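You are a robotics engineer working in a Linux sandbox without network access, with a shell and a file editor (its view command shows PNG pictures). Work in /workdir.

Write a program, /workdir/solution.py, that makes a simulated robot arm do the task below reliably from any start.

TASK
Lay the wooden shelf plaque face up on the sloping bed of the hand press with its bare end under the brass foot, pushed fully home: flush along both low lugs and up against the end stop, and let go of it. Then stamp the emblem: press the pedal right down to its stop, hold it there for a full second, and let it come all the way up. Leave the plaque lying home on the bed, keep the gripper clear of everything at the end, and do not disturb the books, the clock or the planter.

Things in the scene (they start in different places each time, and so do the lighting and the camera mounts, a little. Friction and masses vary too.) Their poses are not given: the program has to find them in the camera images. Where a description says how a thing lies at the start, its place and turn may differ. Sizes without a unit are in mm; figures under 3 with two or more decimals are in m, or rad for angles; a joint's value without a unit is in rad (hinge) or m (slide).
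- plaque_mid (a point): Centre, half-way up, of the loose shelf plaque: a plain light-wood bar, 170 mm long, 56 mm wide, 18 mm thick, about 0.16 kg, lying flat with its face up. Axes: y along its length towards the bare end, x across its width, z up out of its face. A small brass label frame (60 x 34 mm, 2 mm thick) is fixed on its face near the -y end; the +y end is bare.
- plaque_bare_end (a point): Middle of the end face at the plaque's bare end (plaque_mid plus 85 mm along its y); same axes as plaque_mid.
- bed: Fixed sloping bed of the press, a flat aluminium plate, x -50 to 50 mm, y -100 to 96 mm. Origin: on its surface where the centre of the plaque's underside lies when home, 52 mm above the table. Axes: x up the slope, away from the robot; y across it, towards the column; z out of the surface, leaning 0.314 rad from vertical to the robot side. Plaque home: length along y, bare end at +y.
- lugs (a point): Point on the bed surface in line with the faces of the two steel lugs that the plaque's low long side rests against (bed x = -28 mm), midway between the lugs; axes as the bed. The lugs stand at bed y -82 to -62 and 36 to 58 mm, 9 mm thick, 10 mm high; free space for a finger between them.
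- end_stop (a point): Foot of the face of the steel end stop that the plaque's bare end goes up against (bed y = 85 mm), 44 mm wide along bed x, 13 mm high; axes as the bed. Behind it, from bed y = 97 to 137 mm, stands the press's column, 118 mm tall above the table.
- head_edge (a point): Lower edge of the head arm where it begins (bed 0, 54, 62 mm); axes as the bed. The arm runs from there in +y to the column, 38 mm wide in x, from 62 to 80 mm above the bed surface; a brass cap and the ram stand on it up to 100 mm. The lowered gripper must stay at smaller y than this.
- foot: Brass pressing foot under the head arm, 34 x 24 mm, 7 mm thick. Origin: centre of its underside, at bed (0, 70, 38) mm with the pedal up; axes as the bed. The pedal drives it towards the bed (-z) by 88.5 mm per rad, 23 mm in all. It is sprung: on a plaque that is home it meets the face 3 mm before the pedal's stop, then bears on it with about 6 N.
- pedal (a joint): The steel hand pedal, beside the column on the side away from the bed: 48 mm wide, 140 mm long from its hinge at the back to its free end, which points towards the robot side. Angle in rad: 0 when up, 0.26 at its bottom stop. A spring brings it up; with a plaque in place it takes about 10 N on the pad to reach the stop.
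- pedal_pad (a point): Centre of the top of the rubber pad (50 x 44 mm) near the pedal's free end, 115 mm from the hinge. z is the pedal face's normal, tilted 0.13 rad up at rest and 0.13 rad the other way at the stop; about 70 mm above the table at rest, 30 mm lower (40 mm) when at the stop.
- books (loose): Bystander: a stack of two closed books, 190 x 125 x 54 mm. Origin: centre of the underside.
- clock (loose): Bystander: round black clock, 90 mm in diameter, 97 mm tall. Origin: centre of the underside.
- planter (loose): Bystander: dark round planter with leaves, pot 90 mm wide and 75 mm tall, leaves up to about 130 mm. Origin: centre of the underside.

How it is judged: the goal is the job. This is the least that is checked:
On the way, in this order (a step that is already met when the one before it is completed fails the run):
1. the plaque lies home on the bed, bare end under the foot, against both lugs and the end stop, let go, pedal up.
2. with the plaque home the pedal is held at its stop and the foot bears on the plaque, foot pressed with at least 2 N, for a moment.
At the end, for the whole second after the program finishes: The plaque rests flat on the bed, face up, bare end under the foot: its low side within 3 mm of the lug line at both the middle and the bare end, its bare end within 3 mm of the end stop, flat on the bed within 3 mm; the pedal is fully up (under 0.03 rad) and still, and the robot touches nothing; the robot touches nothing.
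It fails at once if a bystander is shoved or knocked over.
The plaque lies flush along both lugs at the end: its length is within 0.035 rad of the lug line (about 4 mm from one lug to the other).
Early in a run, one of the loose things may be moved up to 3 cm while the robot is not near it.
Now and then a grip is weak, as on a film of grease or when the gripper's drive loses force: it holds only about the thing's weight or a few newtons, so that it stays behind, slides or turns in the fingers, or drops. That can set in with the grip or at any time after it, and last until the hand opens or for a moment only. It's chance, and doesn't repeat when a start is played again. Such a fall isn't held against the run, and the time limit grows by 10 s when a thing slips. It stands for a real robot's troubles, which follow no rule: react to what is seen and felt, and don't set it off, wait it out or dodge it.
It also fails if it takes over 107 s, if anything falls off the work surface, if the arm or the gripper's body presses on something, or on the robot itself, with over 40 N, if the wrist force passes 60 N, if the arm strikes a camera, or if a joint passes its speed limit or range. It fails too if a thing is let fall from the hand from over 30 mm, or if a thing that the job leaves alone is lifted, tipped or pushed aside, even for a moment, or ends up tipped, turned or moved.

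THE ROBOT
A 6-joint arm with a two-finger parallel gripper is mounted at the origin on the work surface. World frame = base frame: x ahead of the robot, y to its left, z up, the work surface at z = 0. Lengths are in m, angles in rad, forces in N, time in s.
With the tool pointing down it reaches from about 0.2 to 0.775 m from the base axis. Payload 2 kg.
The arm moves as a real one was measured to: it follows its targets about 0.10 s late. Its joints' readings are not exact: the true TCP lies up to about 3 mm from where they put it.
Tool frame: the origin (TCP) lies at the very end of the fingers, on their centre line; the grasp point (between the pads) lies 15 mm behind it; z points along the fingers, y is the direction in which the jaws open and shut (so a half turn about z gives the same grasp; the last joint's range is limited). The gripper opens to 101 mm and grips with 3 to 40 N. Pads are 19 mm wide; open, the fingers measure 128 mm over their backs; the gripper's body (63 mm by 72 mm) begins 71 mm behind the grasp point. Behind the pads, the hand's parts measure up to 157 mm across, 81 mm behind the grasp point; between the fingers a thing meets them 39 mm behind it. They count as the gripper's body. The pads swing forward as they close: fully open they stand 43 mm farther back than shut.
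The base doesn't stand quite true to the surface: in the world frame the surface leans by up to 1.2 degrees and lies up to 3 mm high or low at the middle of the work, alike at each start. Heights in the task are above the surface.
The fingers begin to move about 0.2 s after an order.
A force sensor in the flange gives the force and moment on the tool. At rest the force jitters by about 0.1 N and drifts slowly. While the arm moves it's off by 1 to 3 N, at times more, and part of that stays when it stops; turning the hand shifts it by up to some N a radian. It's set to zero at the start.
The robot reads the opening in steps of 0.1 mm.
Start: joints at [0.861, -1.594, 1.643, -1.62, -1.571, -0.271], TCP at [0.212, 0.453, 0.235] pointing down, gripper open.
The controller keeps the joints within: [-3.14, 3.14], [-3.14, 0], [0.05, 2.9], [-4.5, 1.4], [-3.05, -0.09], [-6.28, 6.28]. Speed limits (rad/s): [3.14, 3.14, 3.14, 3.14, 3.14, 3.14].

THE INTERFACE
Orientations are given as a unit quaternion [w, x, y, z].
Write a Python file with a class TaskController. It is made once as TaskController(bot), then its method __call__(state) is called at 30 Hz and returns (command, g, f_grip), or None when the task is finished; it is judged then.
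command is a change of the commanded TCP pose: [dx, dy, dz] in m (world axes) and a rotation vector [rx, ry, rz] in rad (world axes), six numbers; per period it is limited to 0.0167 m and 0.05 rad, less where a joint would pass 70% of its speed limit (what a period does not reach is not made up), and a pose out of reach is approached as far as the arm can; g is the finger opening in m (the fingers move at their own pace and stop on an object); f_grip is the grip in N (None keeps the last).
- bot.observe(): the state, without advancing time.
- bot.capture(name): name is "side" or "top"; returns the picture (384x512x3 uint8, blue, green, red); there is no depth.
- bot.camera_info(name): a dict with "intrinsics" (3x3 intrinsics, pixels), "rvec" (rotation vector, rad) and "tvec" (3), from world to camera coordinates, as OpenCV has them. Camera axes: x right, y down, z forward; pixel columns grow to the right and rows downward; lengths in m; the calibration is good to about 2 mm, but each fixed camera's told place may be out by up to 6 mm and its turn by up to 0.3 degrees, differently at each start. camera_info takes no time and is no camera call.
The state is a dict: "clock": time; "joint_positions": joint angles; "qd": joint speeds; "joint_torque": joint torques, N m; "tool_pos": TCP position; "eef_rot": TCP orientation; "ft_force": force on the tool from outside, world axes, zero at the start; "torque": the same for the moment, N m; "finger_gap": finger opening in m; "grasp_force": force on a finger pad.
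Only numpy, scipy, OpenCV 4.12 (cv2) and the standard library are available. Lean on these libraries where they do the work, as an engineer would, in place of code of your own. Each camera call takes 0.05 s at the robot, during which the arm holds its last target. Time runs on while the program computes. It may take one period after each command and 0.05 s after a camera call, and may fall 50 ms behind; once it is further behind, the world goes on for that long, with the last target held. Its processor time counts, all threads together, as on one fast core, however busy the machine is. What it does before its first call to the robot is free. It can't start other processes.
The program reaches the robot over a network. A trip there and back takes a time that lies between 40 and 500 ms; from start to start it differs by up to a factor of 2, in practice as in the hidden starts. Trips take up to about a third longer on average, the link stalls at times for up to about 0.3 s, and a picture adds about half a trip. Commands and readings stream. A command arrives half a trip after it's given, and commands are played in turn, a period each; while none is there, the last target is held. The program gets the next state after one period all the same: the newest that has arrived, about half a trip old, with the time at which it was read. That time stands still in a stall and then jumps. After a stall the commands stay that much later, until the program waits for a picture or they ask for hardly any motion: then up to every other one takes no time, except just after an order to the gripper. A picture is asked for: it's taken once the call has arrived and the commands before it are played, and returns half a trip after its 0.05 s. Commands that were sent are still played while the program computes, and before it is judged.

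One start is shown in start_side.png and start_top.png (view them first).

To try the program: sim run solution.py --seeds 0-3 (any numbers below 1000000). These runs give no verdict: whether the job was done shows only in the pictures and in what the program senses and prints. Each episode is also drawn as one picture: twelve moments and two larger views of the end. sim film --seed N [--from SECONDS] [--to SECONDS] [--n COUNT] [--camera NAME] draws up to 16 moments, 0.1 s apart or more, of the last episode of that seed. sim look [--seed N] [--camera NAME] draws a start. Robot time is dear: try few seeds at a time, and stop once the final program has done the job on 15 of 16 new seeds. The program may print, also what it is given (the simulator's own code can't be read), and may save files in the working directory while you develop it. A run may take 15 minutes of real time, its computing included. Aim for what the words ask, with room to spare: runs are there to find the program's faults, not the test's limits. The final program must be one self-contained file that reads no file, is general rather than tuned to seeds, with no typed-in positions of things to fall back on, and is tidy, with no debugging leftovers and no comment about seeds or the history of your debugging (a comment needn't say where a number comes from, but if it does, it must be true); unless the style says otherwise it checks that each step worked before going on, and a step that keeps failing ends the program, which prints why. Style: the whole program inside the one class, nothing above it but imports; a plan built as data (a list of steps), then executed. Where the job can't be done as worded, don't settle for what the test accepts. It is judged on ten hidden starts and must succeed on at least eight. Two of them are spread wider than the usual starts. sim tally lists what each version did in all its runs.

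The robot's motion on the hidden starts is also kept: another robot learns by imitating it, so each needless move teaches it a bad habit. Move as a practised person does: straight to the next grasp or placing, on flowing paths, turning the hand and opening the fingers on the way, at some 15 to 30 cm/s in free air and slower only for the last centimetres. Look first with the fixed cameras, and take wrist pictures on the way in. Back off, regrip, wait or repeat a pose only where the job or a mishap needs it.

View /workdir/start_side.png

View /workdir/start_top.png

```bash
cd /workdir; ls -la; sim --help; sim run --help; sim look --help; sim film --help; nproc; python3 -c "import cv2,scipy,numpy;print(cv2.__version__,scipy.__version__,numpy.__version__)"
```

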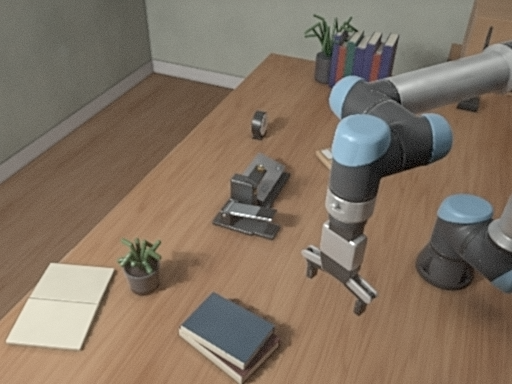

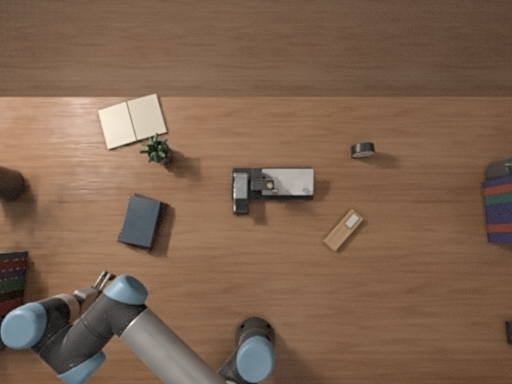

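```text
total 552
drwxr-xr-x  3 agent agent   4096 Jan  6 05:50 .
drwxr-xr-x 23 root  root    4096 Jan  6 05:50 ..
drwxr-xr-x  2 agent agent   4096 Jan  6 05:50 pics
-rw-r--r--  1 agent agent 295652 Jan  1  1970 start_side.png
-rw-r--r--  1 agent agent 251501 Jan  1  1970 start_top.png
usage: sim [-h] {run,look,film,tally} ...

positional arguments:
  {run,look,film,tally}

options:
  -h, --help            show this help message and exit
usage: sim run [-h] [--seeds SEEDS] [--film] program

positional arguments:
  program

options:
  -h, --help     show this help message and exit
  --seeds SEEDS
  --film
usage: sim look [-h] [--seed SEED] [--camera CAMERA]

options:
  -h, --help       show this help message and exit
  --seed SEED
  --camera CAMERA
usage: sim film [-h] [--seed SEED] [--from START] [--to STOP] [--n N]
                [--camera CAMERA]

options:
  -h, --help       show this help message and exit
  --seed SEED
  --from START
  --to STOP
  --n N
  --camera CAMERA
4
4.12.0 1.16.1 2.3.5
```

```bash
cd /workdir; mkdir -p data; cat > grab.py <<'E'
import numpy as np, cv2, pickle, time, os
class TaskController:
    def __init__(s, bot):
        d={}
        d['s0']=bot.observe()
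        for n in ('top','side'):
            d[n]=bot.capture(n); d[n+'_i']=bot.camera_info(n); print(bot.observe()['clock'])
        d['top2']=bot.capture('top'); d['side2']=bot.capture('side')
        k=len(os.listdir('data'))
        pickle.dump(d,open('data/g%03d_%d.pkl'%(k,int(d['top'].sum())%100000),'wb'))
        print(d['s0'],d['top_i'],d['side_i'])
    def __call__(s,st): return None
E
sim run grab.py --seeds 0-7; ls data pics; sim look --seed 1; sim tally
```

```text
seed 0: ran (2.84 s)
  peaks (forces smoothed over 0.04 s; joint_speed as a share of its limit): {'wrist_N': 0.04, 'joint_speed': 0.0}
  printed:
    0.275
    0.6667
    {'clock': 0.0, 'joint_positions': array([ 0.860676, -1.593912,  1.643436, -1.620288, -1.5708  , -0.271344]), 'qd': array([ 0.00132151, -0.00064034, -0.0023434 , -0.00123773, -0.00215662,
           -0.00032645]), 'joint_torque': array([ 4.85805052e-02, -2.17358302e+01, -2.24856758e+01, -2.38013558e+00,
            1.54591133e-03,  2.10532010e-03]), 'tool_pos': array([0.21241366, 0.45261115, 0.23498075]), 'eef_rot': array([ 6.45162163e-06,  8.44047400e-01,  5.36268577e-01, -1.49333554e-05]), 'ft_force': array([0., 0., 0.]), 'torque': array([-9.12442099e-05, -1.28383518e-03,  7.76605254e-04]), 'grasp_force': 0.0, 'finger_gap': 0.10073900000000001} {'intrinsics': array([[316.2038264 ,   0.        , 254.62282347],
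           [  0.        , 316.2038264 , 188.43985617],
           [  0.        ,   0.        ,   1.        ]]), 'rvec': array([ 2.12324341, -2.13965565,  0.17595146]), 'tvec': array([-0.00816068,  0.56239845,  1.13775668])} {'intrinsics': array([[507.56139129,   0.        , 256.83037646],
           [  0.        , 507.56139129, 193.79259636],
           [  0.        ,   0.        ,   1.        ]]), 'rvec': array([ 0.52498103, -2.63587513,  1.29155032]), 'tvec': array([0.50876058, 0.20689516, 1.35189956])}
seed 1: ran (3.02 s)
  peaks (forces smoothed over 0.04 s; joint_speed as a share of its limit): {'wrist_N': 0.04, 'joint_speed': 0.0}
  printed:
    0.3083
    0.7417
    {'clock': 0.0, 'joint_positions': array([ 0.8607  , -1.593888,  1.6434  , -1.620312, -1.570788, -0.271284]), 'qd': array([-0.00042102,  0.00058802, -0.00197175, -0.00029387,  0.0026923 ,
            0.00187222]), 'joint_torque': array([ 4.96958671e-02, -2.17425748e+01, -2.24831302e+01, -2.37937174e+00,
            7.22954710e-03,  4.83765159e-03]), 'tool_pos': array([0.21241439, 0.45263587, 0.23498929]), 'eef_rot': array([-4.51736129e-06,  8.44057052e-01,  5.36253384e-01,  5.48118799e-07]), 'ft_force': array([0., 0., 0.]), 'torque': array([0.01488038, 0.00991968, 0.00560709]), 'grasp_force': 0.0, 'finger_gap': 0.10073900000000001} {'intrinsics': array([[316.2038264 ,   0.        , 254.62282347],
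           [  0.        , 316.2038264 , 188.43985617],
           [  0.        ,   0.        ,   1.        ]]), 'rvec': array([ 2.10317075, -2.14794121,  0.17955771]), 'tvec': array([0.0124579 , 0.55645904, 1.15805844])} {'intrinsics': array([[507.56139129,   0.        , 256.83037646],
           [  0.        , 507.56139129, 193.79259636],
           [  0.        ,   0.        ,   1.        ]]), 'rvec': array([ 0.46463667, -2.63770906,  1.27488824]), 'tvec': array([0.51828421, 0.18219111, 1.37462106])}
seed 2: ran (3.63 s)
  peaks (forces smoothed over 0.04 s; joint_speed as a share of its limit): {'wrist_N': 0.04, 'joint_speed': 0.0}
  printed:
    0.4083
    0.975
    {'clock': 0.0, 'joint_positions': array([ 0.860736, -1.593888,  1.643424, -1.6203  , -1.570812, -0.271272]), 'qd': array([-0.00073525, -0.00098524,  0.00178244,  0.00072017,  0.00147132,
           -0.0021793 ]), 'joint_torque': array([ 4.85989823e-02, -2.17471085e+01, -2.24858768e+01, -2.38023811e+00,
            2.01261408e-03, -3.65699324e-03]), 'tool_pos': array([0.21239603, 0.45262884, 0.23497629]), 'eef_rot': array([ 1.21938874e-05,  8.44050617e-01,  5.36263513e-01, -1.31900291e-05]), 'ft_force': array([0., 0., 0.]), 'torque': array([-0.00022843,  0.00216179,  0.00163019]), 'grasp_force': 0.0, 'finger_gap': 0.10073900000000001} {'intrinsics': array([[316.2038264 ,   0.        , 254.62282347],
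           [  0.        , 316.2038264 , 188.43985617],
           [  0.        ,   0.        ,   1.        ]]), 'rvec': array([ 2.15532644, -2.12587409,  0.20583664]), 'tvec': array([-0.02045134,  0.5635548 ,  1.16543296])} {'intrinsics': array([[507.56139129,   0.        , 256.83037646],
           [  0.        , 507.56139129, 193.79259636],
           [  0.        ,   0.        ,   1.        ]]), 'rvec': array([ 0.51257976, -2.63592583,  1.27773706]), 'tvec': array([0.52056974, 0.21147094, 1.38794233])}
seed 3: ran (3.76 s)
  peaks (forces smoothed over 0.04 s; joint_speed as a share of its limit): {'wrist_N': 0.04, 'joint_speed': 0.0}
  printed:
    0.4333
    1.05
    {'clock': 0.0, 'joint_positions': array([ 0.860712, -1.593888,  1.6434  , -1.6203  , -1.570764, -0.271296]), 'qd': array([-0.00115023,  0.00140284,  0.00045579,  0.00122177, -0.00055333,
           -0.00158756]), 'joint_torque': array([ 4.42941395e-02, -2.17547258e+01, -2.24870356e+01, -2.37446774e+00,
            4.43972280e-03, -6.89629013e-04]), 'tool_pos': array([0.21240028, 0.4526406 , 0.23498809]), 'eef_rot': array([-1.42572426e-05,  8.44050617e-01,  5.36263513e-01, -8.67872860e-06]), 'ft_force': array([0., 0., 0.]), 'torque': array([-0.0117145 ,  0.00183481,  0.00893026]), 'grasp_force': 0.0, 'finger_gap': 0.10073900000000001} {'intrinsics': array([[316.2038264 ,   0.        , 254.62282347],
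           [  0.        , 316.2038264 , 188.43985617],
           [  0.        ,   0.        ,   1.        ]]), 'rvec': array([ 2.16424219, -2.11655414,  0.13673761]), 'tvec': array([0.00206184, 0.54295668, 1.17820031])} {'intrinsics': array([[507.56139129,   0.        , 256.83037646],
           [  0.        , 507.56139129, 193.79259636],
           [  0.        ,   0.        ,   1.        ]]), 'rvec': array([ 0.5040642 , -2.61850969,  1.32174758]), 'tvec': array([0.49569782, 0.21787558, 1.37272739])}
seed 4: ran (2.96 s)
  peaks (forces smoothed over 0.04 s; joint_speed as a share of its limit): {'wrist_N': 0.04, 'joint_speed': 0.0}
  printed:
    0.3
    0.6917
    {'clock': 0.0, 'joint_positions': array([ 0.860712, -1.593888,  1.643412, -1.620276, -1.570788, -0.271308]), 'qd': array([-0.00021396,  0.00074052, -0.0005367 , -0.00131377, -0.00121856,
            0.00027295]), 'joint_torque': array([ 4.77019946e-02, -2.17510993e+01, -2.24870586e+01, -2.37819844e+00,
           -2.58718056e-03, -2.76661440e-03]), 'tool_pos': array([0.21239837, 0.4526261 , 0.23497979]), 'eef_rot': array([ 2.45355504e-06,  8.44047400e-01,  5.36268577e-01, -2.24171839e-05]), 'ft_force': array([0., 0., 0.]), 'torque': array([ 0.00207806, -0.00388666,  0.01818768]), 'grasp_force': 0.0, 'finger_gap': 0.10073900000000001} {'intrinsics': array([[316.2038264 ,   0.        , 254.62282347],
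           [  0.        , 316.2038264 , 188.43985617],
           [  0.        ,   0.        ,   1.        ]]), 'rvec': array([ 2.12813357, -2.10455186,  0.1666004 ]), 'tvec': array([0.00423871, 0.56384013, 1.15650598])} {'intrinsics': array([[507.56139129,   0.        , 256.83037646],
           [  0.        , 507.56139129, 193.79259636],
           [  0.        ,   0.        ,   1.        ]]), 'rvec': array([ 0.47241601, -2.66657675,  1.27417412]), 'tvec': array([0.49076705, 0.20143478, 1.37192626])}
seed 5: ran (3.01 s)
  peaks (forces smoothed over 0.04 s; joint_speed as a share of its limit): {'wrist_N': 0.04, 'joint_speed': 0.0}
  printed:
    0.3
    0.7333
    {'clock': 0.0, 'joint_positions': array([ 0.860712, -1.593912,  1.643412, -1.620336, -1.570788, -0.271332]), 'qd': array([ 0.00074616,  0.00280321, -0.00104846, -0.00243804,  0.00072108,
           -0.00036607]), 'joint_torque': array([ 4.82107495e-02, -2.17605260e+01, -2.24922103e+01, -2.37582781e+00,
           -3.96763897e-03,  2.44252889e-03]), 'tool_pos': array([0.21241028, 0.45263997, 0.23499735]), 'eef_rot': array([-9.74532952e-06,  8.44040964e-01,  5.36278706e-01,  1.77722602e-05]), 'ft_force': array([0., 0., 0.]), 'torque': array([-0.01750366, -0.00615623, -0.00149331]), 'grasp_force': 0.0, 'finger_gap': 0.10073900000000001} {'intrinsics': array([[316.2038264 ,   0.        , 254.62282347],
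           [  0.        , 316.2038264 , 188.43985617],
           [  0.        ,   0.        ,   1.        ]]), 'rvec': array([ 2.12474797, -2.15733695,  0.18781434]), 'tvec': array([-0.00157771,  0.55196392,  1.15302901])} {'intrinsics': array([[507.56139129,   0.        , 256.83037646],
           [  0.        , 507.56139129, 193.79259636],
           [  0.        ,   0.        ,   1.        ]]), 'rvec': array([ 0.46588008, -2.62211455,  1.28509652]), 'tvec': array([0.51198936, 0.19919803, 1.37397971])}
seed 6: ran (2.83 s)
  peaks (forces smoothed over 0.04 s; joint_speed as a share of its limit): {'wrist_N': 0.04, 'joint_speed': 0.0}
  printed:
    0.275
    0.6583
    {'clock': 0.0, 'joint_positions': array([ 0.860676, -1.593912,  1.6434  , -1.620312, -1.570824, -0.271272]), 'qd': array([-0.00130077,  0.00231635,  0.00036567, -0.00151273, -0.0008628 ,
            0.00046094]), 'joint_torque': array([ 4.61026252e-02, -2.17516421e+01, -2.24862171e+01, -2.37337844e+00,
            6.93502418e-03,  2.34787867e-03]), 'tool_pos': array([0.21243323, 0.45262164, 0.23500085]), 'eef_rot': array([9.22118280e-06, 8.44066705e-01, 5.36238191e-01, 1.72589956e-05]), 'ft_force': array([0., 0., 0.]), 'torque': array([ 0.00216497, -0.01171373,  0.00807705]), 'grasp_force': 0.0, 'finger_gap': 0.10073900000000001} {'intrinsics': array([[316.2038264 ,   0.        , 254.62282347],
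           [  0.        , 316.2038264 , 188.43985617],
           [  0.        ,   0.        ,   1.        ]]), 'rvec': array([ 2.15005691, -2.12864278,  0.15687646]), 'tvec': array([-0.01856181,  0.56553456,  1.15747488])} {'intrinsics': array([[507.56139129,   0.        , 256.83037646],
           [  0.        , 507.56139129, 193.79259636],
           [  0.        ,   0.        ,   1.        ]]), 'rvec': array([ 0.50958764, -2.63790356,  1.30940223]), 'tvec': array([0.49380087, 0.2267996 , 1.36570495])}
seed 7: ran (3.15 s)
  peaks (forces smoothed over 0.04 s; joint_speed as a share of its limit): {'wrist_N': 0.04, 'joint_speed': 0.0}
  printed:
    0.3167
    0.7833
    {'clock': 0.0, 'joint_positions': array([ 0.860688, -1.593888,  1.6434  , -1.620336, -1.570788, -0.27132 ]), 'qd': array([-9.43382532e-04,  2.39009518e-04,  3.13170979e-04,  3.79362164e-05,
            2.03389666e-03, -1.78301627e-03]), 'joint_torque': array([ 4.75684409e-02, -2.17458432e+01, -2.24903860e+01, -2.36847332e+00,
           -1.92845321e-03, -7.10488672e-03]), 'tool_pos': array([0.21242503, 0.45263939, 0.23499169]), 'eef_rot': array([-8.00259797e-06,  8.44050617e-01,  5.36263513e-01,  1.20309548e-05]), 'ft_force': array([0., 0., 0.]), 'torque': array([ 0.01380374, -0.0048114 , -0.01274505]), 'grasp_force': 0.0, 'finger_gap': 0.10073900000000001} {'intrinsics': array([[316.2038264 ,   0.        , 254.62282347],
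           [  0.        , 316.2038264 , 188.43985617],
           [  0.        ,   0.        ,   1.        ]]), 'rvec': array([ 2.14445461, -2.0875063 ,  0.17107792]), 'tvec': array([-0.00214564,  0.55950138,  1.13794558])} {'intrinsics': array([[507.56139129,   0.        , 256.83037646],
           [  0.        , 507.56139129, 193.79259636],
           [  0.        ,   0.        ,   1.        ]]), 'rvec': array([ 0.4722669 , -2.64415953,  1.24746543]), 'tvec': array([0.50784076, 0.16832267, 1.36752306])}
8 run
data:
g000_77808.pkl
g001_40158.pkl
g002_39802.pkl
g003_69613.pkl
g004_63721.pkl
g005_42571.pkl
g006_97892.pkl
g007_68819.pkl

pics:
picture: /workdir/pics/look_1.png
version 1, grab.py: 8 runs, on seeds 0-7; peak wrist force 0 N, highest fall 0 mm, largest shift of a thing to be left alone 0 mm
The program as it stands hasn't run.
```

```bash
cd /workdir; cat > v.py <<'E'
import pickle,glob,cv2,numpy as np
D=[pickle.load(open(f,'rb')) for f in sorted(glob.glob('data/g*.pkl'))]
for n in('top','side'):
    im=[d[n] for d in D[:8]]
    cv2.imwrite(f'pics/all_{n}.png',np.vstack([np.hstack(im[i:i+3] + [np.zeros_like(im[0])]*(3-len(im[i:i+3]))) for i in (0,3,6)]))
for d in D[:2]:
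  for n in('top','side'):
    R=cv2.Rodrigues(d[n+'_i']['rvec'])[0]; print(-R.T@d[n+'_i']['tvec'])
E
python3 v.py
```

View /workdir/pics/all_top.png

View /workdir/pics/all_side.png

View /workdir/pics/look_1.png

```text
[ 0.36323103 -0.01649445  1.21599343]
[0.12574671 1.0661586  0.98831623]
[ 0.34479031 -0.00638039  1.23773185]
[0.12492227 1.08072639 1.00390243]
```

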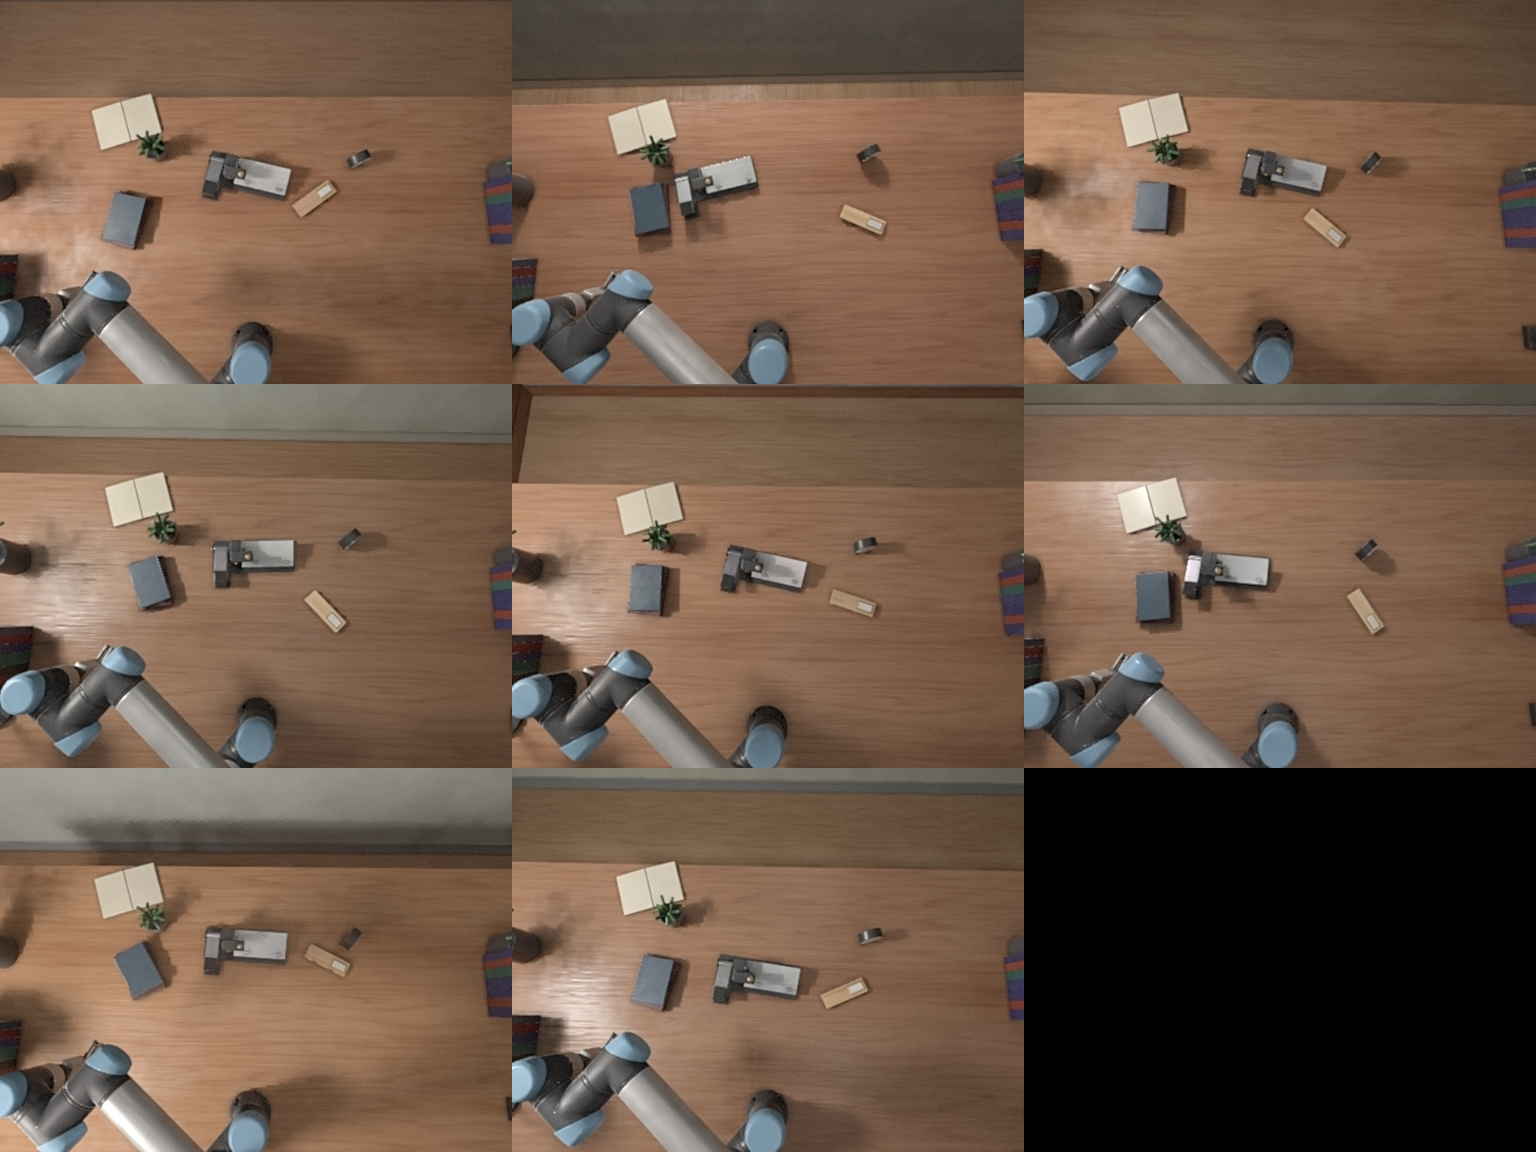

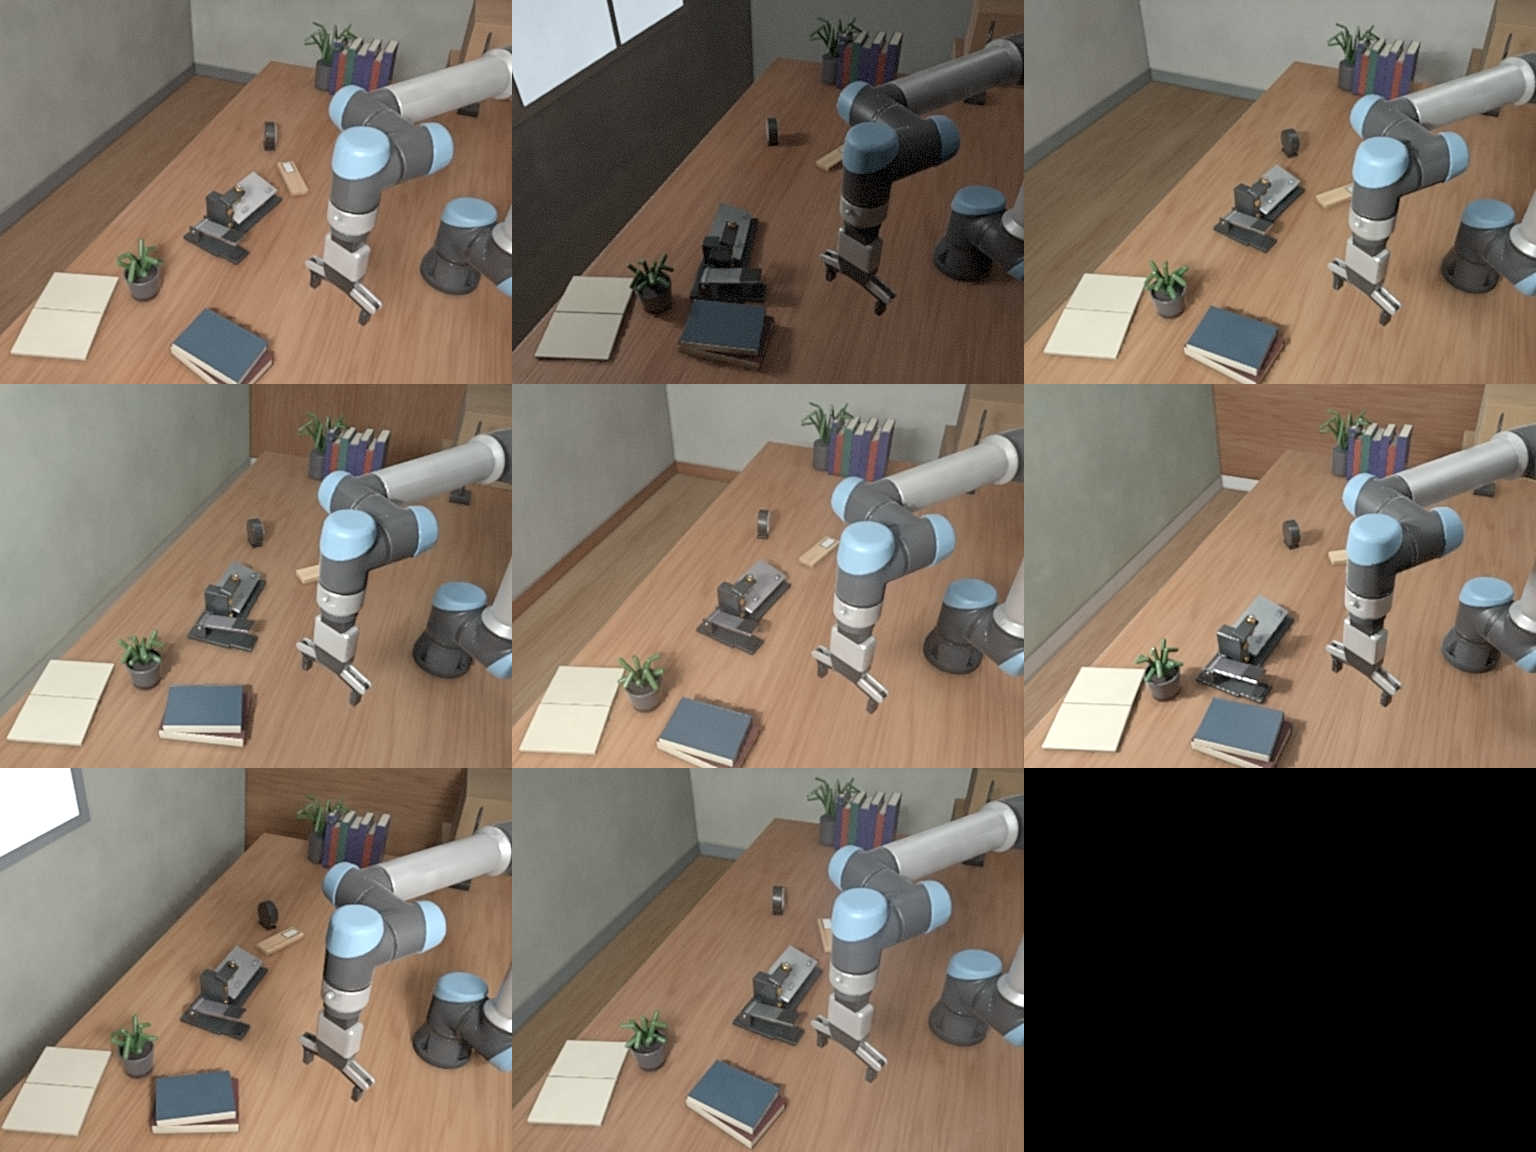

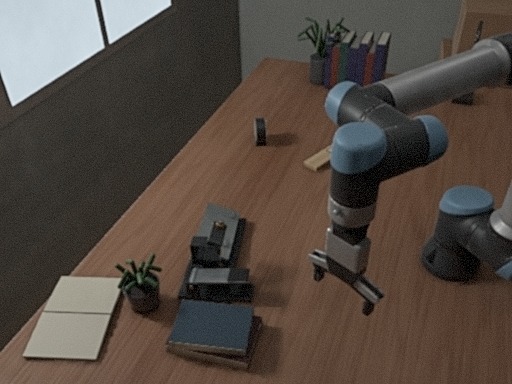

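```bash
cd /workdir; cat > v2.py <<'E'
import pickle,glob,cv2,numpy as np
D=[pickle.load(open(f,'rb')) for f in sorted(glob.glob('data/g*.pkl'))]
C=[(248,176),(205,183),(260,172),(254,176),(253,184),(203,188),(245,180),(244,210)]
S=[(235,215),(220,250),(236,208),(228,222),(232,220),(220,262),(226,222),(265,225)]
def crop(d,n,c,w,h,k):
    im=(d[n].astype(float)+d[n+'2'])/2
    im=(255*(im/255)**0.75).astype(np.uint8)
    return cv2.resize(im[c[1]-h:c[1]+h,c[0]-w:c[0]+w],None,fx=k,fy=k,interpolation=cv2.INTER_CUBIC)
im=[crop(d,'top',c,56,36,7) for d,c in zip(D,C)]
cv2.imwrite('pics/z.png',np.vstack([np.hstack(im[i:i+2]) for i in (0,2,4,6)]))
im=[crop(d,'side',c,56,54,5) for d,c in zip(D,S)]
cv2.imwrite('pics/z2.png',np.vstack([np.hstack(im[i:i+3]) for i in (0,3,5)]))
E
python3 v2.py
```

View /workdir/pics/z.png

View /workdir/pics/z2.png

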